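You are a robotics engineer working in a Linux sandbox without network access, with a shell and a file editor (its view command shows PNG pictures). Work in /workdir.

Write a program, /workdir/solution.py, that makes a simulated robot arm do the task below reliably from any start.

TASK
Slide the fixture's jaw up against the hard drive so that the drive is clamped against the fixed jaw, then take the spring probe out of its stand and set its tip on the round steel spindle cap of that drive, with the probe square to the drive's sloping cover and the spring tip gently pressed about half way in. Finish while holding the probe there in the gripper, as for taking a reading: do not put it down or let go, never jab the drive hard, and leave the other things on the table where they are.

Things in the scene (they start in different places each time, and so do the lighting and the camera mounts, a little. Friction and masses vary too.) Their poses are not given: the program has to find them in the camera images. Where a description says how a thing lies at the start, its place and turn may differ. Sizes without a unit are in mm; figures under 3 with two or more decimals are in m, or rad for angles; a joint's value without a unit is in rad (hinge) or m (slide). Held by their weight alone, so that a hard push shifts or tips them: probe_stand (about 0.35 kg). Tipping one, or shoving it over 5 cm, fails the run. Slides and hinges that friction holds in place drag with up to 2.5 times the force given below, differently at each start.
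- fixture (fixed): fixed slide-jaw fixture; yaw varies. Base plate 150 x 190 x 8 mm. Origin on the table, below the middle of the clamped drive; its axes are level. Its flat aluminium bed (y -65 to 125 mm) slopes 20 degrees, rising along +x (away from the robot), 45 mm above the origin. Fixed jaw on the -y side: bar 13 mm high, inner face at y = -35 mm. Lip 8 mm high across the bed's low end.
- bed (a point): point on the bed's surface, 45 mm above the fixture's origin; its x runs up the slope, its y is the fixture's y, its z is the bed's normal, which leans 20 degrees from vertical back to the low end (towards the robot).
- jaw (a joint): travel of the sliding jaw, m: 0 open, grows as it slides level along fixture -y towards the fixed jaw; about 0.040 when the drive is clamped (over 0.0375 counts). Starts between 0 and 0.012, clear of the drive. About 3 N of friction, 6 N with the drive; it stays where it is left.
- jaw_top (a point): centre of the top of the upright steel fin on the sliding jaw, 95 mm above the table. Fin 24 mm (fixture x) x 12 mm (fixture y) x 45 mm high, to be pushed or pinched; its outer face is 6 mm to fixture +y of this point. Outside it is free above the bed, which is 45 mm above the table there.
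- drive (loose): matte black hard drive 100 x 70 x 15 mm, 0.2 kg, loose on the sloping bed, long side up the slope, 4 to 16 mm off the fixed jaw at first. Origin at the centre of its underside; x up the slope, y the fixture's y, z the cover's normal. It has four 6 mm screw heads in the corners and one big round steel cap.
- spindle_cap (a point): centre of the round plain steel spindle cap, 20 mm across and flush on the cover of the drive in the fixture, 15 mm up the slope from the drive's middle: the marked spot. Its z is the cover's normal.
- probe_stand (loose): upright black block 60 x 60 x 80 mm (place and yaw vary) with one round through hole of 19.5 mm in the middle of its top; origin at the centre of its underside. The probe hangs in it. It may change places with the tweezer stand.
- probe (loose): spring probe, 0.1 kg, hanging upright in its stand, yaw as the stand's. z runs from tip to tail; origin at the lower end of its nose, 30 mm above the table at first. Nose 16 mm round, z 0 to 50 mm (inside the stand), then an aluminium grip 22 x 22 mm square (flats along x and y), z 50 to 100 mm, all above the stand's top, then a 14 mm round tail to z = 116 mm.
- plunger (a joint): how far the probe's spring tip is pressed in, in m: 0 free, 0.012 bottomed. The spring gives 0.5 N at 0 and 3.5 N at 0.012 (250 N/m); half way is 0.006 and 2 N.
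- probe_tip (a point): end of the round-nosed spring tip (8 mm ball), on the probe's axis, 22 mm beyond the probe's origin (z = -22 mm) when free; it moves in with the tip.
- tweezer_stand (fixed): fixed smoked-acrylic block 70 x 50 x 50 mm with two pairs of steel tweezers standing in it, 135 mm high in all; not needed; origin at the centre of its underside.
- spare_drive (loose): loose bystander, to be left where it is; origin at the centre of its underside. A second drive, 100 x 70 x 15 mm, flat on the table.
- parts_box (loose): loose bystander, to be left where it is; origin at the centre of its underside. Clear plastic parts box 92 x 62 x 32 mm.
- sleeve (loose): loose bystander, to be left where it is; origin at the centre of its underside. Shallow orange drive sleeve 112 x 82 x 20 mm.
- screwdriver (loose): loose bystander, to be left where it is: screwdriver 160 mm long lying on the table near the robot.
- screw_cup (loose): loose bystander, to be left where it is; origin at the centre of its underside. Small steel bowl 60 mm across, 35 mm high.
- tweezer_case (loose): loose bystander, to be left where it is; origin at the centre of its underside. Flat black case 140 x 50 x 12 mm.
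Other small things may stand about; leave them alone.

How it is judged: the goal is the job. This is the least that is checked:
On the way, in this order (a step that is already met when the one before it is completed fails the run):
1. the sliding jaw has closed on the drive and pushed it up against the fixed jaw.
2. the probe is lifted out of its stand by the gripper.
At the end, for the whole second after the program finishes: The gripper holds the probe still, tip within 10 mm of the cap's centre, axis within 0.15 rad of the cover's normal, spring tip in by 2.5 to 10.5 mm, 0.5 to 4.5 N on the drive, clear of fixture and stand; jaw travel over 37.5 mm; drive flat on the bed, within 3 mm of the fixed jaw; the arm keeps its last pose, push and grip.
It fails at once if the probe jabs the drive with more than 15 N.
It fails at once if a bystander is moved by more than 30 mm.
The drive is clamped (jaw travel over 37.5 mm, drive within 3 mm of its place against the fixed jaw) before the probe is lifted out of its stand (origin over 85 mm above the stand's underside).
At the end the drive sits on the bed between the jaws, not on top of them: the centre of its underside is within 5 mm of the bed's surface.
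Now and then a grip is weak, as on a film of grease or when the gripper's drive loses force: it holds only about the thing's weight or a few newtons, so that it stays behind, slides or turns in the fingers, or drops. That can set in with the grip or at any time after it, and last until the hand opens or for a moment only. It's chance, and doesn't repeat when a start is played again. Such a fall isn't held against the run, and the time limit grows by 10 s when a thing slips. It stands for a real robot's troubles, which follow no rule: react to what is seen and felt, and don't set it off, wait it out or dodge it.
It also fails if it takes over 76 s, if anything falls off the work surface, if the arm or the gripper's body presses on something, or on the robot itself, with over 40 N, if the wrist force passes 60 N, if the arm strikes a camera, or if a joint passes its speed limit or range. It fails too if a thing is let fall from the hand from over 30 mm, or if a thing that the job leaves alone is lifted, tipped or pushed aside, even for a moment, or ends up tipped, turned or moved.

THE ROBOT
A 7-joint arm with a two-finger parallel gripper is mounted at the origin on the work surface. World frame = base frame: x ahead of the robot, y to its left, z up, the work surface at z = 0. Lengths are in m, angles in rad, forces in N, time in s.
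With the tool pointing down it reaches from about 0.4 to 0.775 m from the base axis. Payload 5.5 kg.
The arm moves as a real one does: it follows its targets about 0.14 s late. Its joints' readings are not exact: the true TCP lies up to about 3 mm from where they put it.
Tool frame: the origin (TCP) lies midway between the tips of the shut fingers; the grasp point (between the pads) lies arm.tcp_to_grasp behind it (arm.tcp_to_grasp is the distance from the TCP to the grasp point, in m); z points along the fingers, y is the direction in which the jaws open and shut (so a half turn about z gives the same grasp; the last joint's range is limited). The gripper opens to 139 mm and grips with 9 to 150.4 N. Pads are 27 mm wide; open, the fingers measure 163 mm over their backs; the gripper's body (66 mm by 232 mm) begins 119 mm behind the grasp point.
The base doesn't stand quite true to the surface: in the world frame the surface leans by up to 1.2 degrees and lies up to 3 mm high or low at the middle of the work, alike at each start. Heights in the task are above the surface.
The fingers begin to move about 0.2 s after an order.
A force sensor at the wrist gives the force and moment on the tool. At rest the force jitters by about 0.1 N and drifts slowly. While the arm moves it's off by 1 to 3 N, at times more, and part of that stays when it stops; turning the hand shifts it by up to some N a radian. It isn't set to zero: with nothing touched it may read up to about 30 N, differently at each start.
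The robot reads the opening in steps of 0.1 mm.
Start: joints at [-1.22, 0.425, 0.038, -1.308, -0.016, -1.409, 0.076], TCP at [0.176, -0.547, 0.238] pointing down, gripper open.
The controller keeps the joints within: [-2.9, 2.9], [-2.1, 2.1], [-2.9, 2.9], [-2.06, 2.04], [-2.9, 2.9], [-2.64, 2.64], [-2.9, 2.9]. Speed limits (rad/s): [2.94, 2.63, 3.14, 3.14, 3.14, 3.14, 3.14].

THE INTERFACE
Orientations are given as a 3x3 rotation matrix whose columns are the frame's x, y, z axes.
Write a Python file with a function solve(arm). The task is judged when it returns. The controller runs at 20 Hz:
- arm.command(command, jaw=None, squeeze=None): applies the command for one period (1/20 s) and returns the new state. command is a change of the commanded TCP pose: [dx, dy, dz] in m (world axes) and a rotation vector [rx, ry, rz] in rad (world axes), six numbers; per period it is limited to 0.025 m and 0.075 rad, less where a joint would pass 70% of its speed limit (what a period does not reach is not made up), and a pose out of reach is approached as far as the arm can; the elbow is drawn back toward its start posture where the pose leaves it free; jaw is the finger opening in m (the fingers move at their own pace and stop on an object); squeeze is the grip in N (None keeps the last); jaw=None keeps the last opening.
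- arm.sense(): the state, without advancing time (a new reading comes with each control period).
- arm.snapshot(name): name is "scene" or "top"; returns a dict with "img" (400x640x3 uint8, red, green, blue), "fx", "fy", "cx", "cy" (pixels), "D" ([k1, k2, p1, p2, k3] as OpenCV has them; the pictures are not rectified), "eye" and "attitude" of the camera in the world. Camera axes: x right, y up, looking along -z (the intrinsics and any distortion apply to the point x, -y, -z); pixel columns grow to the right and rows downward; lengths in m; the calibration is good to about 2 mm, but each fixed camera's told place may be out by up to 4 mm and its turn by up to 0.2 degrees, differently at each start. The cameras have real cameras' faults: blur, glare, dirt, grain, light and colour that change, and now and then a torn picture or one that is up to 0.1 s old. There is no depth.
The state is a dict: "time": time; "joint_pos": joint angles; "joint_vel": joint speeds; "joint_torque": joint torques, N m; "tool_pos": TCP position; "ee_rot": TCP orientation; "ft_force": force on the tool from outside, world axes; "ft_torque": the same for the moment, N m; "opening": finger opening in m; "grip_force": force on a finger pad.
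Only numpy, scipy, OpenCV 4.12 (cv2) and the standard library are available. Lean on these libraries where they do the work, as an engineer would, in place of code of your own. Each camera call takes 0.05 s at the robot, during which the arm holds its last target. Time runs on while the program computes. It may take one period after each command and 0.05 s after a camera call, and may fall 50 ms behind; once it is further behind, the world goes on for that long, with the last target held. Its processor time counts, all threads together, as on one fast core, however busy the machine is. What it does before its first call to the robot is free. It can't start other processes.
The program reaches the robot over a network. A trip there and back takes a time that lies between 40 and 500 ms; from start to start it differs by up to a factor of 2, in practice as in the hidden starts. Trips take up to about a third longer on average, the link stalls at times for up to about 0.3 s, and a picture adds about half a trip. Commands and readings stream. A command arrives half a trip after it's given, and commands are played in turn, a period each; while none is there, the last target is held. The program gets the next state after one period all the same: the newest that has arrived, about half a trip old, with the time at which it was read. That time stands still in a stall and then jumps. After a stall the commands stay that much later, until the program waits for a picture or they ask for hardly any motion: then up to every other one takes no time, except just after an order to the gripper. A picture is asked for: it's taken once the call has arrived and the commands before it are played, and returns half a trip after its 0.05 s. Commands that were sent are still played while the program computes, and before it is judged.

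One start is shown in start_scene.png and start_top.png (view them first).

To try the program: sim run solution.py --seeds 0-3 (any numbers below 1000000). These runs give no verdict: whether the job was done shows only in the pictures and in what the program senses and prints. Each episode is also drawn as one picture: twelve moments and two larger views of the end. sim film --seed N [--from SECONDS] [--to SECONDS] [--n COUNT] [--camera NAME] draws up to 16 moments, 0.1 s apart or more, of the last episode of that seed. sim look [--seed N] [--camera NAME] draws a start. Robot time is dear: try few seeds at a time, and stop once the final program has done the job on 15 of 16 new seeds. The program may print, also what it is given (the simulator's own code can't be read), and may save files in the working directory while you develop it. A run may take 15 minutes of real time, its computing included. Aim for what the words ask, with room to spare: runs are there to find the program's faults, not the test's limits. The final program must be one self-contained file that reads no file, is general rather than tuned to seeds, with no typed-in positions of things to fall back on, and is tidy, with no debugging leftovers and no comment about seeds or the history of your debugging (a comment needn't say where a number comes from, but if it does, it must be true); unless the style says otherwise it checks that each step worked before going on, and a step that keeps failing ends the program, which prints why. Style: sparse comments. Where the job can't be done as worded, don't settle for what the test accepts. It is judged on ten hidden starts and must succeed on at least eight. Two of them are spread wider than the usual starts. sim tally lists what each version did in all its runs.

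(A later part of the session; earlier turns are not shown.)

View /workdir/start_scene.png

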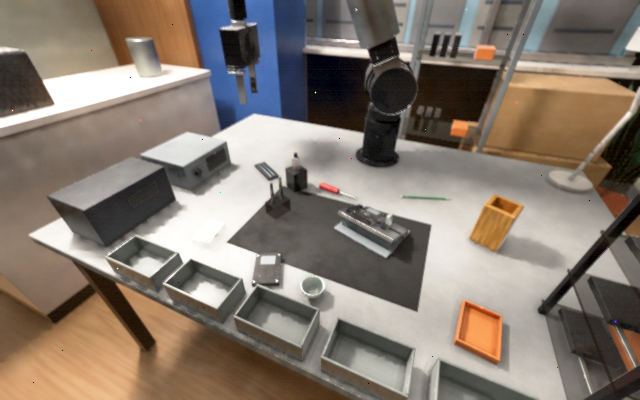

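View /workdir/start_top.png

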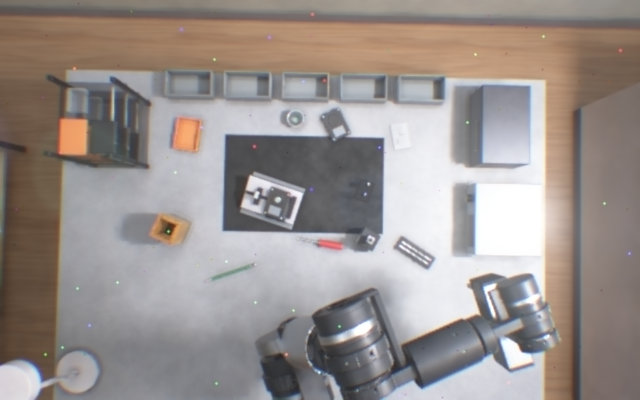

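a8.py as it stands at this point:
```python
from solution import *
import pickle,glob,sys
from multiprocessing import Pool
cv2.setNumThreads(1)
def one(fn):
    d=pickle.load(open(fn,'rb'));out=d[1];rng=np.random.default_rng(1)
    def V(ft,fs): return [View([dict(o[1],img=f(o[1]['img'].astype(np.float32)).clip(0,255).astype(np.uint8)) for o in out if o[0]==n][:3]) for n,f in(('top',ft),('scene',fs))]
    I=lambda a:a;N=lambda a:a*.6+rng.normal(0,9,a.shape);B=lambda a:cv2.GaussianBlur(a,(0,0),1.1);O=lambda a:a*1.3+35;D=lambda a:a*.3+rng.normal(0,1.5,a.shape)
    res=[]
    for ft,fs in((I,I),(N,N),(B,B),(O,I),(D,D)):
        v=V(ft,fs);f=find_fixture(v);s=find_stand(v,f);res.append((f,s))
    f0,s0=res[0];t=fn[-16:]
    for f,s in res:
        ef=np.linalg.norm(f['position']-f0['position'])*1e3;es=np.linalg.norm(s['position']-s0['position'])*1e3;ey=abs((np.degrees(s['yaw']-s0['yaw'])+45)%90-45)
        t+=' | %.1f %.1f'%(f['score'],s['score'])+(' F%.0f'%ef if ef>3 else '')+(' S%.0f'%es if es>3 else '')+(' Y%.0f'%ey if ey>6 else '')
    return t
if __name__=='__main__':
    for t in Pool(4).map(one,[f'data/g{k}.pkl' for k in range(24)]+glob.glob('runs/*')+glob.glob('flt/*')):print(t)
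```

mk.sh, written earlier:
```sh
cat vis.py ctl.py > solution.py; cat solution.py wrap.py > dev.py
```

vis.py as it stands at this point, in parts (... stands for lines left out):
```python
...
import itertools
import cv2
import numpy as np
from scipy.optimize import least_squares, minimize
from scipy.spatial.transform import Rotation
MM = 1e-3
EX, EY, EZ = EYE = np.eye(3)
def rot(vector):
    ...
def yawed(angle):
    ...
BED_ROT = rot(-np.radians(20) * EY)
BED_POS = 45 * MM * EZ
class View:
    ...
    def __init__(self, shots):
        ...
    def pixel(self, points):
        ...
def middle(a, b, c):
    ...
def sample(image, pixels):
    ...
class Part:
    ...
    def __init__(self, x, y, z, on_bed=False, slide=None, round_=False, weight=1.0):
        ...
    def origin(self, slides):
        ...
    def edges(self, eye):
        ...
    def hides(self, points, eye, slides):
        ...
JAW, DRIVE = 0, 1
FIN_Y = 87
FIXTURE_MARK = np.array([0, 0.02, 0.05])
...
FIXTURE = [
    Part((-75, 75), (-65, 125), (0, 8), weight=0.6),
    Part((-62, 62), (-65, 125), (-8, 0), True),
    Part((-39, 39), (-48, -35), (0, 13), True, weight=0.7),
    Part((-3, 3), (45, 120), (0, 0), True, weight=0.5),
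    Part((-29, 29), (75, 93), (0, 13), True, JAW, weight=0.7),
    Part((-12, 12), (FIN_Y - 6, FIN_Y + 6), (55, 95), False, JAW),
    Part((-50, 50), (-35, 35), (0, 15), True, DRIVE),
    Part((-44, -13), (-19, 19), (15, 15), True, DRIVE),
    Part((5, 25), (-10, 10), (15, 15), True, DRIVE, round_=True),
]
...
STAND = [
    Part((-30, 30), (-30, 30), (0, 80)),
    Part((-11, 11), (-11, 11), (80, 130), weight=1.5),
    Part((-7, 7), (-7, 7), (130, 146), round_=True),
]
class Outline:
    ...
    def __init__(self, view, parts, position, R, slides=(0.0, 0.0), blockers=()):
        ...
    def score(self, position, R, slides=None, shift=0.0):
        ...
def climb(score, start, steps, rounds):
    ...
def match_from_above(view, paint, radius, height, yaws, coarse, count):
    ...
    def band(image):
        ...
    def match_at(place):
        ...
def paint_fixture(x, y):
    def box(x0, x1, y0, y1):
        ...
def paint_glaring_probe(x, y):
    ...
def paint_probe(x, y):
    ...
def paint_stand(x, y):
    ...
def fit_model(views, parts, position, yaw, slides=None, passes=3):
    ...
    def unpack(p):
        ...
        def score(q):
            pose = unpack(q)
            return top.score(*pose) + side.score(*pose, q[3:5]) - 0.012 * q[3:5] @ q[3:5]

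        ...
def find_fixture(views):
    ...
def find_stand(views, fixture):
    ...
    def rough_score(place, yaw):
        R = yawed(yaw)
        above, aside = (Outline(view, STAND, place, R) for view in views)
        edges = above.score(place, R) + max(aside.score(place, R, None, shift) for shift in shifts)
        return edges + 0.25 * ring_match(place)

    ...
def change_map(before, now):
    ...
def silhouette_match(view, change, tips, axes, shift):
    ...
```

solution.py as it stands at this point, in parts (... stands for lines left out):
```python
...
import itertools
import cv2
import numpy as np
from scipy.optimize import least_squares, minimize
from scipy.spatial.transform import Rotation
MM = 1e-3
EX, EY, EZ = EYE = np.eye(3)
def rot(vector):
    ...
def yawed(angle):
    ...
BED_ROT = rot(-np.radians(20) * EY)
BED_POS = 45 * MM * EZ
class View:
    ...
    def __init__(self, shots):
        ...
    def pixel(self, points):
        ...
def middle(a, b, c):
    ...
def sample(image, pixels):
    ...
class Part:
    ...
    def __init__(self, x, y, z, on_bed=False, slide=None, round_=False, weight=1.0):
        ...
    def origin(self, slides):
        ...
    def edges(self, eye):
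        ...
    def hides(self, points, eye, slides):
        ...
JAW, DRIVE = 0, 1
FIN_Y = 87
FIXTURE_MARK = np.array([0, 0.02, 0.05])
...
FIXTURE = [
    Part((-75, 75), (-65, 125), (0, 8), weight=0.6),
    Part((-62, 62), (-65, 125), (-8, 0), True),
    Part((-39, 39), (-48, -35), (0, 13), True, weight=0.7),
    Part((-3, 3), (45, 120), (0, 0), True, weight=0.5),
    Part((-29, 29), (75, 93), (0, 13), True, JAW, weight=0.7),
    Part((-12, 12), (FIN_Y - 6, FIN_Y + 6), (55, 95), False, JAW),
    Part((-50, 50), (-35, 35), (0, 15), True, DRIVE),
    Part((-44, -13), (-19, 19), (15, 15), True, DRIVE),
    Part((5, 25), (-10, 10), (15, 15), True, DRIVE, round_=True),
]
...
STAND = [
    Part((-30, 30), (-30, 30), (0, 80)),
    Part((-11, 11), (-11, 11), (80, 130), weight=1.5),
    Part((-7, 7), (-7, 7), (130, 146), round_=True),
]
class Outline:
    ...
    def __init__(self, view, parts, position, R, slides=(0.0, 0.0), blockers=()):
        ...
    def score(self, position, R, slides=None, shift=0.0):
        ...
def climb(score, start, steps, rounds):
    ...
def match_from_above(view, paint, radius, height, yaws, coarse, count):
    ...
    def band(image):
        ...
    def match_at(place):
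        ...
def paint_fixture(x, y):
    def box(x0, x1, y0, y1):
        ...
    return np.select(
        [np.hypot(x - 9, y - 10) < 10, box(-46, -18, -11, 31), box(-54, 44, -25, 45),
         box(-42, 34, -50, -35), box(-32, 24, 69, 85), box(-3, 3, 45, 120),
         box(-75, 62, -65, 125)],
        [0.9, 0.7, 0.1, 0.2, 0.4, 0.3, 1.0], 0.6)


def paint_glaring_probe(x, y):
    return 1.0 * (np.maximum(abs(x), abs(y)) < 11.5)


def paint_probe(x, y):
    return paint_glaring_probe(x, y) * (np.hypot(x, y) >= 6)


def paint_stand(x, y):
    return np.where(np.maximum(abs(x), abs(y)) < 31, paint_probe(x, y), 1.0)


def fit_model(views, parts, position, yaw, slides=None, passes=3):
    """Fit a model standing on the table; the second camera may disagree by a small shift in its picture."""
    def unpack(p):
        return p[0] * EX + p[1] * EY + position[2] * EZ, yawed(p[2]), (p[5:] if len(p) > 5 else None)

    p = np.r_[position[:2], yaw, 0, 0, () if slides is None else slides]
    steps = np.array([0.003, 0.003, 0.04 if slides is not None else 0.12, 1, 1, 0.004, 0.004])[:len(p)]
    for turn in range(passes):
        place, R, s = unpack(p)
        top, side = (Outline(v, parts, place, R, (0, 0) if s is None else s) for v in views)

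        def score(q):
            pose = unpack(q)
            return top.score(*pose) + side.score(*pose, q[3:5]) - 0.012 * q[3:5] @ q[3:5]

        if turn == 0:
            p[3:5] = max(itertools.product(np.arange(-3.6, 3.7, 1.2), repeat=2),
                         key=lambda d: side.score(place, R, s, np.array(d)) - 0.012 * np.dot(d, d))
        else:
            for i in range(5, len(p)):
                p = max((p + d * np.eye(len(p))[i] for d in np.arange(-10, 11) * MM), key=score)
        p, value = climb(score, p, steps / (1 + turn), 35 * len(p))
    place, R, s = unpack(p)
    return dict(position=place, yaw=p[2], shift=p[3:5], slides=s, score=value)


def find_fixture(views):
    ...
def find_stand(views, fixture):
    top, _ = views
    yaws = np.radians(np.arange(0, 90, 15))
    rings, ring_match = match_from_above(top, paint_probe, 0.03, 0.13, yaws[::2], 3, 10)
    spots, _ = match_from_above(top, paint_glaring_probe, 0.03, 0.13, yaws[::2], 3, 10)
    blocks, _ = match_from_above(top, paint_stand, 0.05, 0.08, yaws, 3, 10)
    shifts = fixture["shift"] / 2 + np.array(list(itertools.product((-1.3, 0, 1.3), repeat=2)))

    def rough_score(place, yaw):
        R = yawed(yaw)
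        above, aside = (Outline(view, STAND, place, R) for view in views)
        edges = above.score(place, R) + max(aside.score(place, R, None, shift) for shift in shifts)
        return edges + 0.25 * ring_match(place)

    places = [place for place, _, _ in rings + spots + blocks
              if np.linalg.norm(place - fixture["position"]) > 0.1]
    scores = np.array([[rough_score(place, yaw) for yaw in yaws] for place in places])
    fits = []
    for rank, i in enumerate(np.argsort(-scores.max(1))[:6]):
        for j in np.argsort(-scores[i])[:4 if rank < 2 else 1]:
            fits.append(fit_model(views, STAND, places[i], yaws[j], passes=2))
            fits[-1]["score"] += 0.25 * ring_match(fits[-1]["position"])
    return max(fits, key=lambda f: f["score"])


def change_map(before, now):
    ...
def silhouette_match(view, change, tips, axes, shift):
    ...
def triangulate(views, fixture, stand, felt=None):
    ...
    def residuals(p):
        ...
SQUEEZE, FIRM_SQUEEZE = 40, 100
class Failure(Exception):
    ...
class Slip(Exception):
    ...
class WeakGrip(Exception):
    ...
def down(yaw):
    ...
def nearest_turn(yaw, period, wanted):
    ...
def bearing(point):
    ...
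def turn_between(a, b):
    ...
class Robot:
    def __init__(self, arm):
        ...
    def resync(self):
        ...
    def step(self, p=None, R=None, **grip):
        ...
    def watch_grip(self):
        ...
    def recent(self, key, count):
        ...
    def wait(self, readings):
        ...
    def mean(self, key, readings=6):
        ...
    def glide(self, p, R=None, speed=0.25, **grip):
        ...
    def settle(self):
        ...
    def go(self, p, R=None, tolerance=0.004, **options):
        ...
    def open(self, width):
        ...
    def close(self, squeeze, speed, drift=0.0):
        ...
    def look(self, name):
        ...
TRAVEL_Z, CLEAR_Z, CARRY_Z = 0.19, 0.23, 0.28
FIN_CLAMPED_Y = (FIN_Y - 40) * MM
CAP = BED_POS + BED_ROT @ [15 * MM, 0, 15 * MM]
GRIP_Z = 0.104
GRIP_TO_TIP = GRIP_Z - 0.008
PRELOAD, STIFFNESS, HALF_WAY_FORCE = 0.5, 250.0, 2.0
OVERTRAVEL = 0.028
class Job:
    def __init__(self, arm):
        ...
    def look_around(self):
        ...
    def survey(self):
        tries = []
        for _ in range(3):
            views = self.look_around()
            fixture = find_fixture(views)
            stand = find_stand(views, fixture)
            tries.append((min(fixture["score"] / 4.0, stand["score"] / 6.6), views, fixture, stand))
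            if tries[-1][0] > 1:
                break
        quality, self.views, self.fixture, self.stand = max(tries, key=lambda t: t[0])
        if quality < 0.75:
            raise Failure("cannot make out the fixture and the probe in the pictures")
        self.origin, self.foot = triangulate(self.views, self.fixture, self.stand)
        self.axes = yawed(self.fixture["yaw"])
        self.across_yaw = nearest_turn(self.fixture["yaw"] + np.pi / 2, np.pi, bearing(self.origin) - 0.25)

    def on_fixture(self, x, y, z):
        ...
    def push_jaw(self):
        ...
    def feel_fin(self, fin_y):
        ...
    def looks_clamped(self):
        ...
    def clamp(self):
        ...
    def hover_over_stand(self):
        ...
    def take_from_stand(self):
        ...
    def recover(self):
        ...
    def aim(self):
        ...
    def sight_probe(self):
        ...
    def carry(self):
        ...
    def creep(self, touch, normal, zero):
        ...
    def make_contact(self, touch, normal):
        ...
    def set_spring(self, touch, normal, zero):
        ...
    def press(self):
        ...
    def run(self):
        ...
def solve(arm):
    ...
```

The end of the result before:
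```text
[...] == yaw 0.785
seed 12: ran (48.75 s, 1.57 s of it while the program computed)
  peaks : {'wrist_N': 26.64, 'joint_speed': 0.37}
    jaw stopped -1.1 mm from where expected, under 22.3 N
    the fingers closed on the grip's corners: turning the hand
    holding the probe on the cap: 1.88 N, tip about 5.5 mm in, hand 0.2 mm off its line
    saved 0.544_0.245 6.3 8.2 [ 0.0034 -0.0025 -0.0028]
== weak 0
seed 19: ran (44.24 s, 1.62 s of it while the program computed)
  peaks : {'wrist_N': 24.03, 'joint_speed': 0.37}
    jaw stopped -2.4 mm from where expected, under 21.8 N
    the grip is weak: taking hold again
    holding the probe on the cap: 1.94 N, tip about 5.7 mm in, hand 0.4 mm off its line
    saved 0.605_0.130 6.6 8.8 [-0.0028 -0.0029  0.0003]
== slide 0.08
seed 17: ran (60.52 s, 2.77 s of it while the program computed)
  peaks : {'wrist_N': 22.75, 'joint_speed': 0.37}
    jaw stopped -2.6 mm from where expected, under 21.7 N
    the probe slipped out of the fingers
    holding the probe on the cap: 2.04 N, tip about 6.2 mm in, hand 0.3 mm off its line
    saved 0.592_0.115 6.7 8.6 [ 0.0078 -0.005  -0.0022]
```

```bash
cd /workdir; cat > a9.py <<'E'
import solution as S
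from solution import *
import pickle,glob
from multiprocessing import Pool
cv2.setNumThreads(1)
fm=S.fit_model
def one(fn):
    out=pickle.load(open(fn,'rb'))[1];rng=np.random.default_rng(1);rows=[]
    def V(ft,fs): return [View([dict(o[1],img=f(o[1]['img'].astype(np.float32)).clip(0,255).astype(np.uint8)) for o in out if o[0]==n][:3]) for n,f in(('top',ft),('scene',fs))]
    I=lambda a:a;N=lambda a:a*.6+rng.normal(0,9,a.shape);B=lambda a:cv2.GaussianBlur(a,(0,0),1.1);O=lambda a:a*1.3+35
    for n,(ft,fs) in enumerate(((I,I),(N,N),(B,B),(O,I),(I,O))):
        v=V(ft,fs);S.fit_model=fm;f=find_fixture(v);L=[]
        def spy(*a,**k): r=fm(*a,**k);L.append(r);return r
        S.fit_model=spy;s=find_stand(v,f)
        if n==0:s0=s
        r=[]
        for x in L:
            R=yawed(x['yaw']);a=Outline(v[0],STAND,x['position'],R).score(x['position'],R);b=Outline(v[1],STAND,x['position'],R).score(x['position'],R,None,x['shift'])
            r.append((np.linalg.norm(x['position']-s0['position'])<.008,a,b,x['score']-a-b))
        rows.append((fn,n,np.array(r)))
    return rows
if __name__=='__main__':
    R=sum(Pool(4).map(one,[f'data/g{k}.pkl' for k in range(24)]+glob.glob('runs/*')),[]);pickle.dump(R,open('c.pkl','wb'))
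    for fn,n,r in R:
        t=r[r[:,0]==1,1:];f=r[r[:,0]==0,1:]
        if not len(t):print(fn,n,'none');continue
        t=t[t.sum(1).argmax()]
        if len(f) and t.sum()-f.sum(1).max()<.9:print(fn,n,t.round(1),f[f.sum(1).argmax()].round(1))
    for w in((1,1,1),(1,1.5,1),(1,2,1),(1,2,1.5),(.5,1.5,1),(1,1.5,1.5)):
        m=[((r[r[:,0]==1,1:]@w).max()-(r[r[:,0]==0,1:]@w).max())/sum(w)*3 for _,_,r in R if 0<r[:,0].sum()<len(r)];print(w,np.sort(m)[:8].round(2))
E
OMP_NUM_THREADS=1 python3 a9.py
```

```text
data/g5.pkl 2 [2.1 1.3 2.7] [1.8 0.5 2.9]
data/g9.pkl 3 [1.6 2.1 2.3] [2.1 0.5 2.5]
data/g11.pkl 3 none
data/g14.pkl 2 [1.6 1.5 2.3] [1.8 0.6 2.6]
data/g15.pkl 3 none
data/g18.pkl 3 none
data/g20.pkl 2 [1.4 1.5 2.8] [1.9 1.7 1.6]
(1, 1, 1) [0.42 0.64 0.86 0.88 1.08 1.24 1.28 1.31]
(1, 1.5, 1) [0.47 0.75 1.11 1.24 1.25 1.28 1.29 1.29]
(1, 2, 1) [0.34 1.   1.1  1.15 1.17 1.24 1.29 1.3 ]
(1, 2, 1.5) [0.72 0.79 1.06 1.23 1.39 1.41 1.45 1.5 ]
(0.5, 1.5, 1) [0.77 0.98 1.17 1.2  1.27 1.35 1.52 1.53]
(1, 1.5, 1.5) [0.55 0.87 0.88 1.17 1.26 1.37 1.42 1.42]
```

```bash
cd /workdir; python3 - <<'E'
s=open('vis.py').read()
def rep(a,b):
    global s
    assert a in s,a
    s=s.replace(a,b)
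rep("edges = above.score(place, R) + max(aside","edges = 0.6 * above.score(place, R) + 1.4 * max(aside")
rep("return top.score(*pose) + side.score(*pose, q[3:5]) - 0.012 * q[3:5] @ q[3:5]","return 0.6 * top.score(*pose) + 1.4 * side.score(*pose, q[3:5]) - 0.012 * q[3:5] @ q[3:5]")
rep("[:6]):","[:8]):")
open('vis.py','w').write(s)
E
sh mk.sh; OMP_NUM_THREADS=1 python3 a8.py;python3 - <<'E'
from solution import *
import pickle,time
s,out=pickle.load(open('data/g15.pkl','rb'))
V=[View([dict(o,img=(o['img']*(1.3 if n=='top' else 1)+35*(n=='top')).clip(0,255).astype(np.uint8)) for m,o in out if m==n]) for n in('top','scene')]
g,m=match_from_above(V[0], paint_glaring_probe, 0.03, 0.13, np.radians([0,30,60]), 3, 16);print([(x[0][:2].round(3).tolist(),round(float(x[2]),1)) for x in g],m(np.array([.628,-.216])))
E
```

```text
data/g0.pkl | 5.4 8.1 | 4.6 7.3 | 4.7 7.2 | 4.8 8.6 | 4.9 7.7
data/g1.pkl | 5.9 7.3 | 4.6 6.0 | 5.1 6.0 | 5.8 7.3 | 5.1 6.5
data/g2.pkl | 5.8 7.6 | 4.6 6.6 | 4.9 6.6 | 5.8 7.6 | 5.1 7.1
data/g3.pkl | 5.8 8.7 | 4.5 7.8 | 4.9 7.5 | 6.1 9.2 | 5.1 8.2
data/g4.pkl | 6.0 8.3 | 4.8 7.1 | 5.1 6.9 | 6.2 8.6 | 5.3 7.6
data/g5.pkl | 4.9 6.5 | 4.1 5.5 | 4.2 5.8 | 4.6 7.1 | 4.5 6.0
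data/g6.pkl | 5.7 8.0 | 4.9 7.4 | 5.1 6.9 | 5.4 8.1 | 5.2 7.7
data/g7.pkl | 5.6 7.4 | 4.0 6.0 | 4.8 6.3 | 5.4 8.1 | 4.6 6.6
data/g8.pkl | 5.9 8.4 | 4.4 7.0 | 5.1 7.1 | 6.0 8.5 | 5.0 7.6
data/g9.pkl | 5.2 8.1 | 3.9 7.1 | 4.3 7.1 | 4.6 6.1 | 4.5 7.5
data/g10.pkl | 5.6 8.8 | 4.5 7.9 | 4.8 7.6 | 4.9 9.2 F4 | 5.0 8.3
data/g11.pkl | 5.4 7.5 | 4.1 6.0 | 4.4 6.0 | 1.4 4.4 F124 S275 Y25 | 4.7 6.8
data/g12.pkl | 6.0 8.0 | 4.6 7.2 | 4.9 6.7 | 5.6 7.8 | 5.2 7.5
data/g13.pkl | 5.7 8.7 | 4.7 7.9 | 5.1 7.8 | 5.8 8.8 | 5.1 8.3
data/g14.pkl | 4.4 6.7 | 3.7 6.1 | 4.0 5.4 F5 S4 | 4.5 6.9 | 4.0 6.4
data/g15.pkl | 6.0 8.7 | 4.4 7.3 | 4.9 7.2 | 6.1 5.4 S389 Y20 | 4.9 7.9
data/g16.pkl | 5.2 8.7 | 4.0 7.7 | 4.4 7.4 | 5.6 8.1 | 4.4 8.1
data/g17.pkl | 6.4 8.5 | 5.1 7.4 | 5.5 7.1 | 6.3 8.8 | 5.6 7.8
data/g18.pkl | 5.4 8.3 | 3.9 7.3 | 4.6 6.9 | 1.8 5.9 F441 S19 | 4.5 7.7
data/g19.pkl | 6.4 8.7 | 5.2 7.9 | 5.4 7.5 | 6.4 8.8 | 5.7 8.3
data/g20.pkl | 5.5 7.0 | 4.4 6.0 | 4.6 5.8 | 5.4 7.5 | 4.8 6.3
data/g21.pkl | 3.9 7.4 | 2.5 6.2 | 3.0 6.2 S3 | 4.0 7.8 | 3.0 6.6
data/g22.pkl | 6.7 7.9 | 5.3 7.0 | 5.8 6.6 | 6.4 8.2 | 6.0 7.3
data/g23.pkl | 6.3 8.0 | 4.6 6.8 | 5.3 6.9 | 6.4 8.1 | 5.3 7.4
0.637_-0.017.pkl | 6.0 8.9 | 4.4 7.4 | 5.0 7.6 | 6.0 9.0 | 5.1 8.2
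/0.605_0.015.pkl | 5.7 8.0 | 4.7 7.1 | 5.2 6.7 | 4.9 8.2 | 5.1 7.5
/0.544_0.245.pkl | 5.9 8.0 | 4.6 7.2 | 4.9 6.7 | 5.6 7.7 | 5.2 7.5
/0.488_0.116.pkl | 5.3 7.4 | 4.0 6.7 | 4.5 6.3 | 5.4 7.4 | 4.5 7.2
/0.605_0.130.pkl | 6.4 8.7 | 5.2 7.9 | 5.4 7.5 | 6.4 8.8 | 5.7 8.2
/0.592_0.115.pkl | 6.4 8.5 | 5.1 7.4 | 5.5 7.1 | 6.3 8.8 | 5.6 7.8
0.455_-0.041.pkl | 5.0 8.0 | 4.1 7.1 | 4.3 6.8 | 4.4 8.4 F4 | 4.5 7.5
/0.492_0.057.pkl | 5.8 8.8 | 4.5 7.9 | 4.9 7.5 | 6.1 9.3 | 5.1 8.3
/0.558_0.148.pkl | 6.1 8.9 | 4.4 7.6 | 5.0 7.5 | 6.3 8.3 | 5.1 8.1
/0.612_0.104.pkl | 6.1 8.6 | 5.0 7.3 | 5.1 6.9 | 6.4 9.5 | 5.5 7.8
/0.584_0.226.pkl | 6.1 8.9 | 4.8 7.9 | 5.1 7.9 S4 | 5.9 8.6 F4 | 5.4 8.2
/0.560_0.059.pkl | 6.9 9.5 | 5.9 8.5 | 6.0 8.0 | 6.4 9.7 | 6.3 9.0
[([0.658, 0.115], 16.5), ([0.325, -0.343], 12.0), ([0.713, -0.065], 11.8), ([0.683, -0.118], 11.2), ([0.298, -0.425], 10.8), ([0.523, 0.027], 10.7), ([0.623, 0.135], 10.6), ([0.84, -0.123], 10.6), ([0.678, 0.037], 10.6), ([0.423, -0.008], 10.4), ([0.86, -0.27], 10.3), ([0.34, -0.57], 10.3), ([0.673, 0.185], 10.3), ([0.838, 0.307], 10.2), ([0.558, -0.06], 10.2), ([0.505, -0.133], 10.2)] 7.9886947
```

```bash
cd /workdir; python3 - <<'E'
s=open('vis.py').read()
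a=s.index("def paint_glaring_probe");b=s.index("def fit_model")
s=s[:a]+'''def paint_probe(x, y):
    return 1.0 * (np.maximum(abs(x), abs(y)) < 11.5) * (np.hypot(x, y) >= 6)


def paint_dark_stand(x, y):
    return np.where(np.maximum(abs(x), abs(y)) < 31, paint_probe(x, y), 1.0)


def paint_glaring_stand(x, y):
    side = np.maximum(abs(x), abs(y))
    return np.select([side < 11.5, side < 31], [1.0, 0.5], 0.0)


'''+s[b:]
s=s.replace("spots, _ = match_from_above(top, paint_glaring_probe, 0.03, 0.13, yaws[::2], 3, 10)","pale, _ = match_from_above(top, paint_glaring_stand, 0.05, 0.09, yaws, 3, 6)").replace("blocks, _ = match_from_above(top, paint_stand,","dark, _ = match_from_above(top, paint_dark_stand,").replace("rings + spots + blocks","rings + pale + dark")
open('vis.py','w').write(s)
s=open('ctl.py').read()
s=s.replace('["score"] / 4.0','["score"] / 3.2').replace('["score"] / 6.6','["score"] / 6.4').replace("quality < 0.75","quality < 0.8")
open('ctl.py','w').write(s)
E
sh mk.sh; OMP_NUM_THREADS=1 python3 a8.py | grep -E ' [FSY][0-9]'; cat solution.py
```

```text
data/g10.pkl | 5.6 8.8 | 4.5 7.9 | 4.8 7.6 | 4.9 9.2 F4 | 5.0 8.3
data/g11.pkl | 5.4 7.5 | 4.1 6.0 | 4.4 6.0 | 1.4 4.4 F124 S275 Y25 | 4.7 6.8
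data/g14.pkl | 4.4 6.7 | 3.7 6.1 | 4.0 5.4 F5 S4 | 4.5 6.9 | 4.0 6.2
data/g18.pkl | 5.4 8.3 | 3.9 7.3 | 4.6 6.9 | 1.8 6.1 F441 | 4.5 7.7
data/g21.pkl | 3.9 7.4 | 2.5 6.2 | 3.0 6.2 S3 | 4.0 7.8 | 3.0 6.6
/0.605_0.130.pkl | 6.4 8.7 | 5.2 7.9 | 5.4 7.5 S4 | 6.4 8.8 | 5.7 8.2
0.455_-0.041.pkl | 5.0 8.0 | 4.1 7.1 | 4.3 6.8 | 4.4 8.4 F4 | 4.5 7.5
/0.584_0.226.pkl | 6.1 8.9 | 4.8 7.9 | 5.1 7.9 S4 | 5.9 8.6 F4 | 5.4 8.2
"""Clamp the drive in its fixture, then hold the spring probe on the spindle cap."""
import itertools

import cv2
import numpy as np
from scipy.optimize import least_squares, minimize
from scipy.spatial.transform import Rotation

MM = 1e-3
EX, EY, EZ = EYE = np.eye(3)


def rot(vector):
    return Rotation.from_rotvec(vector).as_matrix()


def yawed(angle):
    c, s = np.cos(angle), np.sin(angle)
    return np.array([[c, -s, 0], [s, c, 0], [0, 0, 1]])


BED_ROT = rot(-np.radians(20) * EY)
BED_POS = 45 * MM * EZ


# ---------------------------------------------------------------- vision

class View:
    """Three pictures from one camera, merged, with its calibration."""

    def __init__(self, shots):
        shot = shots[0]
        self.eye, self.attitude = np.array(shot["eye"]), np.array(shot["attitude"])
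        self.K = np.array([[shot["fx"], 0, shot["cx"]], [0, shot["fy"], shot["cy"]], [0, 0, 1]])
        self.D = np.array(shot["D"], float)
        frames = [cv2.GaussianBlur(s["img"].astype(np.float32), (0, 0), 0.6) for s in shots]
        # The middle colour channel drops hot pixels, the median frame torn pictures.
        frames = [middle(*cv2.split(f)) for f in frames]
        self.grey = middle(*frames)
        self.slope = cv2.merge([cv2.Scharr(self.grey, -1, *d) / 32 for d in ((1, 0), (0, 1))])
        centre = np.s_[100:300, 180:460]
        self.noise = 0.7 * np.median(np.abs(self.slope[centre])) + 0.006 * self.grey[centre].std() + 0.1

    def pixel(self, points):
        local = (points - self.eye) @ self.attitude * [1, -1, -1]
        pixels, _ = cv2.projectPoints(local.reshape(-1, 3), np.zeros(3), np.zeros(3), self.K, self.D)
        return pixels.reshape(*local.shape[:-1], 2)


def middle(a, b, c):
    return np.maximum(np.minimum(a, b), np.minimum(np.maximum(a, b), c))


def sample(image, pixels):
    return cv2.remap(image, pixels.astype(np.float32), None, cv2.INTER_CUBIC,
                     borderMode=cv2.BORDER_REPLICATE)


class Part:
    """A box (mm), or a round post or disc, in a model's frame; `slide` names what moves it along y."""

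    def __init__(self, x, y, z, on_bed=False, slide=None, round_=False, weight=1.0):
        self.lo, self.hi = np.array([x, y, z], float).T * MM
        self.R, self.p = (BED_ROT, BED_POS) if on_bed else (EYE, np.zeros(3))
        self.slide, self.round, self.weight = slide, round_, weight

    def origin(self, slides):
        return self.p if self.slide is None else self.p + slides[self.slide] * EY

    def edges(self, eye):
        mid, half = (self.lo + self.hi) / 2, (self.hi - self.lo) / 2
        if self.round:
            facing = np.arctan2(eye[1] - mid[1], eye[0] - mid[0]) + np.arange(9) * np.pi / 4
            rim = mid + half * np.c_[np.cos(facing), np.sin(facing), np.ones(9)]
            sides = [(rim[i], rim[i] - 2 * half[2] * EZ) for i in (2, 6) if half[2]]
            return list(zip(rim, rim[1:])) + sides
        corners = np.unique(list(itertools.product(*zip(self.lo, self.hi))), axis=0)
        return [(a, b) for a, b in itertools.combinations(corners, 2) if (a != b).sum() == 1]

    def hides(self, points, eye, slides):
        if self.lo[2] == self.hi[2]:
            return np.zeros(len(points), bool)
        start = (points - self.origin(slides)) @ self.R
        ray = (eye - points) @ self.R + 1e-12
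        inset = 0.15 * MM + self.round * 0.15 * (self.hi - self.lo) * [1, 1, 0]
        a, b = (self.lo + inset - start) / ray, (self.hi - inset - start) / ray
        return np.maximum(np.minimum(a, b).max(1), 0) < np.maximum(a, b).min(1)


JAW, DRIVE = 0, 1
FIN_Y = 87
FIXTURE_MARK = np.array([0, 0.02, 0.05])
# Base plate, bed, fixed jaw, slot, sliding jaw, fin, drive, label, cap.
FIXTURE = [
    Part((-75, 75), (-65, 125), (0, 8), weight=0.6),
    Part((-62, 62), (-65, 125), (-8, 0), True),
    Part((-39, 39), (-48, -35), (0, 13), True, weight=0.7),
    Part((-3, 3), (45, 120), (0, 0), True, weight=0.5),
    Part((-29, 29), (75, 93), (0, 13), True, JAW, weight=0.7),
    Part((-12, 12), (FIN_Y - 6, FIN_Y + 6), (55, 95), False, JAW),
    Part((-50, 50), (-35, 35), (0, 15), True, DRIVE),
    Part((-44, -13), (-19, 19), (15, 15), True, DRIVE),
    Part((5, 25), (-10, 10), (15, 15), True, DRIVE, round_=True),
]
# Block, probe grip, probe tail.
STAND = [
    Part((-30, 30), (-30, 30), (0, 80)),
    Part((-11, 11), (-11, 11), (80, 130), weight=1.5),
    Part((-7, 7), (-7, 7), (130, 146), round_=True),
]


class Outline:
    """The edges of a model that a camera sees near a given pose, scored by the contrast across them."""

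    def __init__(self, view, parts, position, R, slides=(0.0, 0.0), blockers=()):
        self.view = view
        eye = (view.eye - position) @ R
        pieces, moves, weights = [], [], []
        steps = np.linspace(0.15, 0.85, 4)[:, None]
        for part in parts:
            origin = part.origin(slides)
            for a, b in part.edges((eye - origin) @ part.R):
                count = int(np.ceil(np.linalg.norm(b - a) / 0.026))
                for i in range(count):
                    pieces.append((a + (b - a) * (i + steps) / count) @ part.R.T + origin)
                    moves.append([part.slide == JAW, part.slide == DRIVE])
                    weights.append(part.weight)
        pieces = np.array(pieces)
        hidden = np.any([p.hides(pieces.reshape(-1, 3), eye, slides) for p in (*parts, *blockers)], 0)
        pixels = view.pixel(pieces @ R.T + position)
        length = np.linalg.norm(pixels[:, -1] - pixels[:, 0], axis=1) / 0.7
        keep = (hidden.reshape(-1, 4).sum(1) <= 1) & (length > 1)
        self.pieces, self.moves = pieces[keep], np.array(moves, float)[keep]
        self.weights = (np.array(weights) * length)[keep]
        self.slides = np.array(slides)

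    def score(self, position, R, slides=None, shift=0.0):
        points = self.pieces
        if slides is not None:
            points = points + (self.moves @ (slides - self.slides))[:, None, None] * EY
        pixels = self.view.pixel(points @ R.T + position) + shift
        along = pixels[:, -1] - pixels[:, 0]
        slope = sample(self.view.slope, pixels).mean(1) / self.view.noise
        length = np.hypot(*along.T)
        across = (slope[:, 0] * along[:, 1] - slope[:, 1] * along[:, 0]) / length
        lengthwise = (slope * along).sum(1) / length
        gain = np.log1p(across ** 2 / (4 + 2 * lengthwise ** 2))
        return gain @ self.weights / self.weights.sum()


def climb(score, start, steps, rounds):
    start, steps = np.array(start, float), np.array(steps, float)
    simplex = np.vstack([np.zeros(len(steps)), np.eye(len(steps))]) - 0.2
    best = minimize(lambda u: -score(start + u * steps), simplex[0], method="Nelder-Mead",
                    options=dict(initial_simplex=simplex, maxfev=rounds, xatol=0.03, fatol=1e-3))
    return start + best.x * steps, -best.fun


def match_from_above(view, paint, radius, height, yaws, coarse, count):
    """Best places and yaws of a pattern in the picture as mapped onto a level plane."""
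    cell = 0.0025
    x, y = np.meshgrid(np.arange(0.2, 0.9, cell), np.arange(-0.6, 0.55, cell), indexing="ij")
    grid = np.dstack([x, y, np.full_like(x, height)])

    def band(image):
        return cv2.GaussianBlur(image, (0, 0), 0.8) - cv2.GaussianBlur(image, (0, 0), coarse)

    plan = band(sample(view.grey, view.pixel(grid)))
    plan /= np.sqrt(cv2.GaussianBlur(plan ** 2, (0, 0), 2 * coarse) + (1.5 * view.noise) ** 2)
    n, pad = int(radius / cell), 10
    u, v = np.mgrid[-n - pad:n + pad + 1, -n - pad:n + pad + 1] * cell / MM
    scores = []
    for yaw in yaws:
        c, s = np.cos(yaw), np.sin(yaw)
        pattern = paint(c * u + s * v, c * v - s * u).astype(np.float32)
        pattern = band(cv2.GaussianBlur(pattern, (0, 0), 1.0))[pad:-pad, pad:-pad]
        scores.append(cv2.matchTemplate(plan, pattern / np.linalg.norm(pattern), cv2.TM_CCORR))
    which, best = np.argmax(scores, 0), np.max(scores, 0)
    nearby = cv2.dilate(best, np.ones((3, 3)))

    def match_at(place):
        index = np.rint((place[:2] - grid[n, n, :2]) / cell).astype(int)
        return nearby[tuple(np.clip(index, 0, np.array(nearby.shape) - 1))]

    found = []
    for _ in range(count):
        i, j = np.unravel_index(best.argmax(), best.shape)
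        found.append((grid[i + n, j + n] * [1, 1, 0], yaws[which[i, j]], best[i, j]))
        cv2.circle(best, (int(j), int(i)), 12, -1e9, -1)
    return found, match_at


def paint_fixture(x, y):
    def box(x0, x1, y0, y1):
        return (x > x0) & (x < x1) & (y > y0) & (y < y1)
    return np.select(
        [np.hypot(x - 9, y - 10) < 10, box(-46, -18, -11, 31), box(-54, 44, -25, 45),
         box(-42, 34, -50, -35), box(-32, 24, 69, 85), box(-3, 3, 45, 120),
         box(-75, 62, -65, 125)],
        [0.9, 0.7, 0.1, 0.2, 0.4, 0.3, 1.0], 0.6)


def paint_probe(x, y):
    return 1.0 * (np.maximum(abs(x), abs(y)) < 11.5) * (np.hypot(x, y) >= 6)


def paint_dark_stand(x, y):
    return np.where(np.maximum(abs(x), abs(y)) < 31, paint_probe(x, y), 1.0)


def paint_glaring_stand(x, y):
    side = np.maximum(abs(x), abs(y))
    return np.select([side < 11.5, side < 31], [1.0, 0.5], 0.0)


def fit_model(views, parts, position, yaw, slides=None, passes=3):
    """Fit a model standing on the table; the second camera may disagree by a small shift in its picture."""
    def unpack(p):
        return p[0] * EX + p[1] * EY + position[2] * EZ, yawed(p[2]), (p[5:] if len(p) > 5 else None)

    p = np.r_[position[:2], yaw, 0, 0, () if slides is None else slides]
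    steps = np.array([0.003, 0.003, 0.04 if slides is not None else 0.12, 1, 1, 0.004, 0.004])[:len(p)]
    for turn in range(passes):
        place, R, s = unpack(p)
        top, side = (Outline(v, parts, place, R, (0, 0) if s is None else s) for v in views)

        def score(q):
            pose = unpack(q)
            return 0.6 * top.score(*pose) + 1.4 * side.score(*pose, q[3:5]) - 0.012 * q[3:5] @ q[3:5]

        if turn == 0:
            p[3:5] = max(itertools.product(np.arange(-3.6, 3.7, 1.2), repeat=2),
                         key=lambda d: side.score(place, R, s, np.array(d)) - 0.012 * np.dot(d, d))
        else:
            for i in range(5, len(p)):
                p = max((p + d * np.eye(len(p))[i] for d in np.arange(-10, 11) * MM), key=score)
        p, value = climb(score, p, steps / (1 + turn), 35 * len(p))
    place, R, s = unpack(p)
    return dict(position=place, yaw=p[2], shift=p[3:5], slides=s, score=value)


def find_fixture(views):
    guesses, _ = match_from_above(views[0], paint_fixture, 0.13, 0.055, np.radians(np.arange(-56, 57, 4)), 4, 2)
    fits = [fit_model(views, FIXTURE, p, yaw, (-0.006, 0.010)) for p, yaw, match in guesses
            if match > 0.8 * guesses[0][2]]
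    return max(fits, key=lambda f: f["score"])


def find_stand(views, fixture):
    top, _ = views
    yaws = np.radians(np.arange(0, 90, 15))
    rings, ring_match = match_from_above(top, paint_probe, 0.03, 0.13, yaws[::2], 3, 10)
    pale, _ = match_from_above(top, paint_glaring_stand, 0.05, 0.09, yaws, 3, 6)
    dark, _ = match_from_above(top, paint_dark_stand, 0.05, 0.08, yaws, 3, 10)
    shifts = fixture["shift"] / 2 + np.array(list(itertools.product((-1.3, 0, 1.3), repeat=2)))

    def rough_score(place, yaw):
        R = yawed(yaw)
        above, aside = (Outline(view, STAND, place, R) for view in views)
        edges = 0.6 * above.score(place, R) + 1.4 * max(aside.score(place, R, None, shift) for shift in shifts)
        return edges + 0.25 * ring_match(place)

    places = [place for place, _, _ in rings + pale + dark
              if np.linalg.norm(place - fixture["position"]) > 0.1]
    scores = np.array([[rough_score(place, yaw) for yaw in yaws] for place in places])
    fits = []
    for rank, i in enumerate(np.argsort(-scores.max(1))[:8]):
        for j in np.argsort(-scores[i])[:4 if rank < 2 else 1]:
            fits.append(fit_model(views, STAND, places[i], yaws[j], passes=2))
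            fits[-1]["score"] += 0.25 * ring_match(fits[-1]["position"])
    return max(fits, key=lambda f: f["score"])


def change_map(before, now):
    """How strongly each pixel differs between two views, broad changes of light aside."""
    diff = np.log(now.grey + 10) - np.log(before.grey + 10)
    broad = cv2.medianBlur(np.clip(128 + 100 * diff, 0, 255).astype(np.uint8), 31)
    diff -= cv2.blur((broad.astype(np.float32) - 128) / 100, (9, 9))
    jitter = np.sqrt(np.pi / 2) * np.abs(diff - cv2.GaussianBlur(diff, (0, 0), 1.5))
    jitter = cv2.medianBlur(np.clip(1000 * jitter, 0, 255).astype(np.uint8), 31).astype(np.float32) / 1000
    return 1 - np.exp(-(diff / (4 * jitter + 0.04)) ** 2)


def silhouette_match(view, change, tips, axes, shift):
    """For each candidate probe: the change inside the outline of its tip and nose, less that around it."""
    along, across = (g.ravel() for g in np.mgrid[-12:70:3, -18:19:3])
    radius = np.select([along < 0, along < 22], [-3, 3.1], 8)
    inside = abs(across) < radius
    around = ~inside & (abs(across) > radius + 1.5) & (abs(across) < 16)
    used = inside | around
    weights = (inside / inside.sum() - around / around.sum())[used]
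    sideways = np.cross(axes, tips - view.eye)
    sideways /= np.linalg.norm(sideways, axis=1, keepdims=True)
    a, b, c = (view.pixel(tips + 0.05 * d).astype(np.float32) for d in (0, axes, sideways))
    basis = np.c_[along, across][used].astype(np.float32) / 50
    pixels = (a + shift)[:, None] + basis @ np.stack([b - a, c - a], 1)
    return sample(change, pixels) @ weights


def triangulate(views, fixture, stand, felt=None):
    """Places of fixture and stand, solved together with the cameras' mounting errors and any felt place."""
    marks = [yawed(fixture["yaw"]) @ FIXTURE_MARK, 0.09 * EZ]
    start = np.array([fixture["position"], stand["position"]])
    seen = np.array([views[0].pixel(start + marks),
                     views[1].pixel(start + marks) + [fixture["shift"], stand["shift"]]])
    apart = np.linalg.norm(start[0] - start[1])

    def residuals(p):
        places, mounts = start + p[:6].reshape(2, 3), p[6:].reshape(2, 2, 3)
        out = [(mounts / [[0.0025], [0.002]]).ravel(),
               [places[0, 2] / 0.004, (places[1, 2] - places[0, 2]) / (0.012 * apart)]]
        for view, (move, turn), pixels, noise in zip(views, mounts, seen, (0.3, 0.6)):
            points = (places + marks - view.eye - move) @ rot(turn) + view.eye
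< truncated lines 323-394 >
...     self.holding = FIRM_SQUEEZE
            self.step(squeeze=FIRM_SQUEEZE)

    def recent(self, key, count):
        return np.array([s[key] for s in self.history[-count:]])

    def wait(self, readings):
        goal = len(self.history) + readings
        while len(self.history) < goal:
            self.step()

    def mean(self, key, readings=6):
        self.wait(readings)
        return self.recent(key, readings).mean(0)

    def glide(self, p, R=None, speed=0.25, **grip):
        """Smooth move; long ones swing round the base so as to stay in reach."""
        p0, R0 = self.p, self.R
        distance = np.linalg.norm(p - p0)
        swing = bearing(p) - bearing(p0) if distance > 0.15 else 0.0
        turn = turn_between(R0, yawed(-swing) @ (R0 if R is None else R))
        angle = max(np.linalg.norm(turn), np.linalg.norm(turn + swing * EZ))
        seconds = max(distance / speed, angle / 0.85, 2.5 * np.sqrt(distance), 0.2)
        for u in np.linspace(0, 1, int(20 * seconds) + 1)[1:]:
            u = u * u * (3 - 2 * u)
            swung = yawed(u * swing)
            self.step(swung @ (p0 + u * (yawed(-swing) @ p - p0)), swung @ rot(u * turn) @ R0, **grip)
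            grip = {}

    def settle(self):
        for waited in range(40):
            self.wait(1)
            still = np.ptp(self.recent("tool_pos", 4), axis=0).max() < 0.3 * MM
            there = np.linalg.norm(self.state["tool_pos"] - self.p) < 1.2 * MM
            if still and waited >= (4 if there else 14):
                return

    def go(self, p, R=None, tolerance=0.004, **options):
        """Move in free space, and make up for whatever the controller did not reach."""
        R = self.R if R is None else R
        for _ in range(3):
            self.glide(p, R, **options)
            self.settle()
            miss = np.linalg.norm(self.state["tool_pos"] - p)
            if miss < 1.2 * MM and np.linalg.norm(turn_between(self.state["ee_rot"], R)) < 0.01:
                return
            self.resync()
        if miss > tolerance:
            raise Failure(f"the arm stops {miss / MM:.0f} mm short of {np.round(p, 3)}")

    def open(self, width):
        self.step(jaw=width)
        for _ in range(50):
            if self.state["opening"] > width - 3 * MM:
                return
            self.wait(1)
        raise Failure("the fingers do not open")

    def close(self, squeeze, speed, drift=0.0):
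        """Shut the fingers gradually until they stall; the hand moves by `drift` meanwhile."""
        start, p0 = self.state["opening"], self.p
        count = int(20 * start / speed) + 1
        for i in range(1, count + 30):
            self.step(p0 + drift * min(i / 10, 1), jaw=max(start * (1 - i / count), 0.0), squeeze=squeeze)
            stalled = np.ptp(self.recent("opening", 5)) < 0.25 * MM
            if stalled and (self.state["grip_force"] > 0.8 * squeeze or self.state["opening"] < 2 * MM):
                break

    def look(self, name):
        return View([self.arm.snapshot(name) for _ in range(3)])


# ---------------------------------------------------------------- the job

TRAVEL_Z, CLEAR_Z, CARRY_Z = 0.19, 0.23, 0.28
FIN_CLAMPED_Y = (FIN_Y - 40) * MM
CAP = BED_POS + BED_ROT @ [15 * MM, 0, 15 * MM]
GRIP_Z = 0.104
GRIP_TO_TIP = GRIP_Z - 0.008
PRELOAD, STIFFNESS, HALF_WAY_FORCE = 0.5, 250.0, 2.0
OVERTRAVEL = 0.028


class Job:
    def __init__(self, arm):
        self.robot = Robot(arm)
        self.pads = -arm.tcp_to_grasp * EZ
        self.park = self.robot.p, self.robot.R
        # The held probe: its turn about the closing direction, and its tip, in the tool frame.
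        self.turn = self.tip = None

    def look_around(self):
        return [self.robot.look(name) for name in ("top", "scene")]

    def survey(self):
        tries = []
        for _ in range(3):
            views = self.look_around()
            fixture = find_fixture(views)
            stand = find_stand(views, fixture)
            tries.append((min(fixture["score"] / 3.2, stand["score"] / 6.4), views, fixture, stand))
            if tries[-1][0] > 1:
                break
        quality, self.views, self.fixture, self.stand = max(tries, key=lambda t: t[0])
        if quality < 0.8:
            raise Failure("cannot make out the fixture and the probe in the pictures")
        self.origin, self.foot = triangulate(self.views, self.fixture, self.stand)
        self.axes = yawed(self.fixture["yaw"])
        self.across_yaw = nearest_turn(self.fixture["yaw"] + np.pi / 2, np.pi, bearing(self.origin) - 0.25)

    def on_fixture(self, x, y, z):
        return self.origin + self.axes @ [x, y, z]

    def push_jaw(self):
        """One closing finger pushes the fin, so the squeeze limits the force. Returns the fin's final y."""
        robot, along = self.robot, self.axes[:, 1]
        robot.glide(self.on_fixture(0, 0.039, TRAVEL_Z), down(self.fixture["yaw"]), jaw=0.139)
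        robot.go(self.on_fixture(0, 0.039, 0.125))
        robot.go(self.on_fixture(0, 0.039, 0.081), speed=0.06)
        free = robot.mean("ft_force", 3)
        for squeeze, drift in ((11, -0.011), (14, -0.003)):
            robot.close(squeeze, 0.06, drift * along)
            push = (robot.mean("ft_force", 3) - free) @ along
            fin_y = (robot.state["tool_pos"] - self.origin) @ along + robot.state["opening"] / 2 - 0.006
            print(f"jaw stopped {(fin_y - FIN_CLAMPED_Y) / MM:+.1f} mm from where expected, under {push:.1f} N")
            if push > 17 and abs(fin_y - FIN_CLAMPED_Y) < 0.011:
                robot.open(robot.state["opening"] + 0.02)
                return fin_y
        robot.open(0.06)
        raise Failure("the jaw does not close on the drive")

    def feel_fin(self, fin_y):
        """A light pinch across the fin gives its x."""
        robot, up_slope = self.robot, self.axes[:, 0]
        robot.go(self.on_fixture(0, fin_y + 0.002, 0.083), down(self.across_yaw), jaw=0.052)
        free = robot.mean("ft_force", 2)
        robot.close(9, 0.08)
        pull = (robot.mean("ft_force", 2) - free) @ up_slope
        slack = robot.state["opening"] - 0.024
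        fin_x = (robot.state["tool_pos"] - self.origin) @ up_slope + np.sign(pull) * max(slack, 0) / 2
        robot.open(0.05)
        if not -0.002 < slack < 0.016:
            raise Failure("the fin is not between the fingers")
        return fin_x

    def looks_clamped(self):
        self.backdrop = self.robot.look("scene")
        place, shift = self.fixture["position"], self.fixture["shift"]
        moving = [part for part in FIXTURE if part.slide is not None]
        clamped, unmoved = (
            Outline(self.backdrop, moving, place, self.axes, slides, FIXTURE).score(place, self.axes, None, shift)
            for slides in ((-0.040, 0.0), self.fixture["slides"]))
        return clamped > unmoved

    def clamp(self):
        robot = self.robot
        for _ in range(2):
            fin_y = self.push_jaw()
            self.felt = self.on_fixture(self.feel_fin(fin_y), fin_y - FIN_CLAMPED_Y, 0)
            self.origin, self.foot = triangulate(self.views, self.fixture, self.stand, self.felt)
            robot.glide(np.r_[robot.p[:2], TRAVEL_Z])
            self.hover_over_stand()
            if self.looks_clamped():
                return
        raise Failure("the pictures do not show the drive clamped")

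    def hover_over_stand(self):
        wanted = bearing(self.foot) + 0.6 * (self.across_yaw - bearing(self.origin))
        yaw = nearest_turn(self.stand["yaw"], np.pi / 2, wanted)
        self.robot.go(self.foot + TRAVEL_Z * EZ, down(yaw), jaw=0.055)

    def take_from_stand(self):
        robot = self.robot
        grasp = self.foot + GRIP_Z * EZ + self.pads
        self.turn, self.tip = 0.0, self.pads + GRIP_TO_TIP * EZ
        robot.regrip_below = grasp[2] + 0.010
        R = robot.R
        for _ in range(4):
            robot.go(grasp, R, speed=0.08)
            robot.close(SQUEEZE, 0.04)
            width = robot.state["opening"]
            if width < 0.019:
                raise Failure("the probe's grip is not between the fingers")
            if width > 0.024:
                print("the fingers closed on the grip's corners: turning the hand")
                R = yawed(np.pi / 5) @ R
            else:
                robot.holding = SQUEEZE
                try:
                    robot.watch_grip()
                    robot.glide(self.foot + CLEAR_Z * EZ, speed=0.06)
                    return
                except WeakGrip:
                    print("the grip is weak: taking hold again")
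            robot.open(0.045)
        raise Failure("cannot get a firm grip on the probe")

    def recover(self):
        """Clear the cameras' view after a slip and look for the probe."""
        robot = self.robot
        robot.settle()
        robot.open(0.055)
        robot.glide(np.r_[robot.p[:2], max(robot.p[2], CLEAR_Z)])
        robot.go(*self.park)
        stand = find_stand(self.look_around(), self.fixture)
        moved = np.linalg.norm(stand["position"] - self.stand["position"])
        if moved > 0.03 or stand["score"] < 0.75 * self.stand["score"]:
            raise Failure("the probe has fallen outside its stand")
        self.stand = stand
        _, self.foot = triangulate(self.views, self.fixture, stand, self.felt)
        self.hover_over_stand()

    def aim(self):
        """TCP pose at which the probe, as now held, just touches the cap squarely; and the cover's normal."""
        tilt = self.axes @ BED_ROT @ self.axes.T
        R = tilt @ down(self.across_yaw) @ rot(-self.turn * EY)
        return self.on_fixture(*CAP) - R @ self.tip, R, tilt[:, 2]

    def sight_probe(self):
        """Check in the picture how the probe sits in the fingers. Returns whether it has slid or turned."""
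        view = self.robot.look("scene")
        p, R = self.robot.state["tool_pos"], self.robot.state["ee_rot"]
        mark = self.axes @ FIXTURE_MARK
        shift = (view.pixel(self.fixture["position"] + mark) + self.fixture["shift"]
                 - view.pixel(self.origin + mark))
        turns, slides, sides = np.mgrid[-0.6:0.61:0.03, -0.009:0.055:0.003, -0.004:0.005:0.002].reshape(3, -1)
        pointing = np.c_[np.sin(turns), 0 * turns, np.cos(turns)]
        tips = self.pads + pointing * (GRIP_TO_TIP + slides)[:, None] + np.outer(sides, EX)
        change = change_map(self.backdrop, view)
        match = silhouette_match(view, change, p + tips @ R.T, -pointing @ R.T, shift)
        match -= 0.2 * abs(turns) + 1.0 * abs(slides) + 6 * abs(sides)
        best = match.argmax()
        as_held = match[(abs(turns) < 0.04) & (abs(slides) < 0.01)].max()
        if match[best] < max(as_held + 0.1, 0.4):
            return False
        print(f"the probe has slid {slides[best] / MM:.0f} mm and turned {turns[best]:.2f} rad in the fingers")
        self.turn, self.tip = turns[best], tips[best]
        return True

    def carry(self):
        robot = self.robot
        touch, R, normal = self.aim()
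        robot.glide(np.r_[robot.p[:2] * min(1, 0.71 / np.linalg.norm(robot.p[:2])), CARRY_Z])
        robot.glide(np.r_[touch[:2], CARRY_Z], R)
        # A probe that has slid down to its tail reaches further.
        gap = 0.045 if robot.state["opening"] > 0.019 else 0.065
        robot.go(touch + gap * normal, R, tolerance=0.02)
        if self.sight_probe():
            touch, R, normal = self.aim()
            robot.go(touch + 0.04 * normal, R, tolerance=0.02, speed=0.05)

    def creep(self, touch, normal, zero):
        """Advance until the spring is felt. Commands never run far ahead of the readings."""
        robot, held_up = self.robot, 0
        while robot.recent("ft_force", 3).mean(0) @ normal - zero < 1.1:
            if (robot.p - touch) @ normal < -OVERTRAVEL or held_up > 60:
                raise Failure("the tip does not meet the drive")
            if (robot.state["tool_pos"] - robot.p) @ normal < 4.5 * MM:
                held_up = 0
                robot.step(robot.p - 0.45 * MM * normal)
            else:
                held_up += 1
                robot.step()
        robot.settle()

    def make_contact(self, touch, normal):
        """Returns the sensor's zero along the normal, taken from the last stretch before contact."""
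        robot = self.robot
        first = len(robot.history)
        zero = robot.mean("ft_force") @ normal
        while True:
            self.creep(touch, normal, zero)
            force = robot.mean("ft_force") @ normal
            heights, forces = (robot.recent(key, len(robot.history) - first) @ normal
                               for key in ("tool_pos", "ft_force"))
            gaps = heights - heights[-1] - np.clip((force - zero - PRELOAD) / STIFFNESS, 0, 0.012)
            before = (gaps > 0.002) & (gaps < 0.010)
            if before.sum() > 5:
                zero = np.median(forces[before])
            if force - zero > 0.8:
                return zero
            zero = max(zero, force - PRELOAD)

    def set_spring(self, touch, normal, zero):
        robot = self.robot
        load = robot.recent("ft_force", 6).mean(0) @ normal - zero
        for _ in range(8):
            move = np.clip((load - HALF_WAY_FORCE) / STIFFNESS, -0.004, 0.005)
            robot.glide(robot.p + move * normal, speed=0.01)
            robot.wait(6)
            robot.settle()
            load = robot.mean("ft_force", 8) @ normal - zero
            if abs(load - HALF_WAY_FORCE) < 0.3:
                return load
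            if (robot.p - touch) @ normal < -OVERTRAVEL:
                break
        raise Failure(f"the spring force stays at {load:.1f} N")

    def press(self):
        robot = self.robot
        touch, R, normal = self.aim()
        for _ in range(2):
            load = self.set_spring(touch, normal, self.make_contact(touch, normal))
            miss = robot.state["tool_pos"] - touch
            aside = np.linalg.norm(np.cross(miss, normal))
            if aside < 0.003 and np.linalg.norm(turn_between(robot.state["ee_rot"], R)) < 0.05:
                print(f"holding the probe on the cap: {load:.2f} N, tip about "
                      f"{(load - PRELOAD) / STIFFNESS / MM:.1f} mm in, hand {aside / MM:.1f} mm off its line")
                return
            robot.resync()
            robot.glide(robot.p + 0.012 * normal)
            robot.go(touch + (miss @ normal + 0.018) * normal, R)
        raise Failure("the arm cannot hold the probe square over the cap")

    def run(self):
        self.survey()
        self.clamp()
        for attempt in range(3):
            try:
                if attempt:
                    self.recover()
                self.take_from_stand()
                self.carry()
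                return self.press()
            except Slip as why:
                print(why)
        raise Failure("the probe keeps slipping")


def solve(arm):
    try:
        Job(arm).run()
    except Failure as why:
        print("stopped:", why)
```

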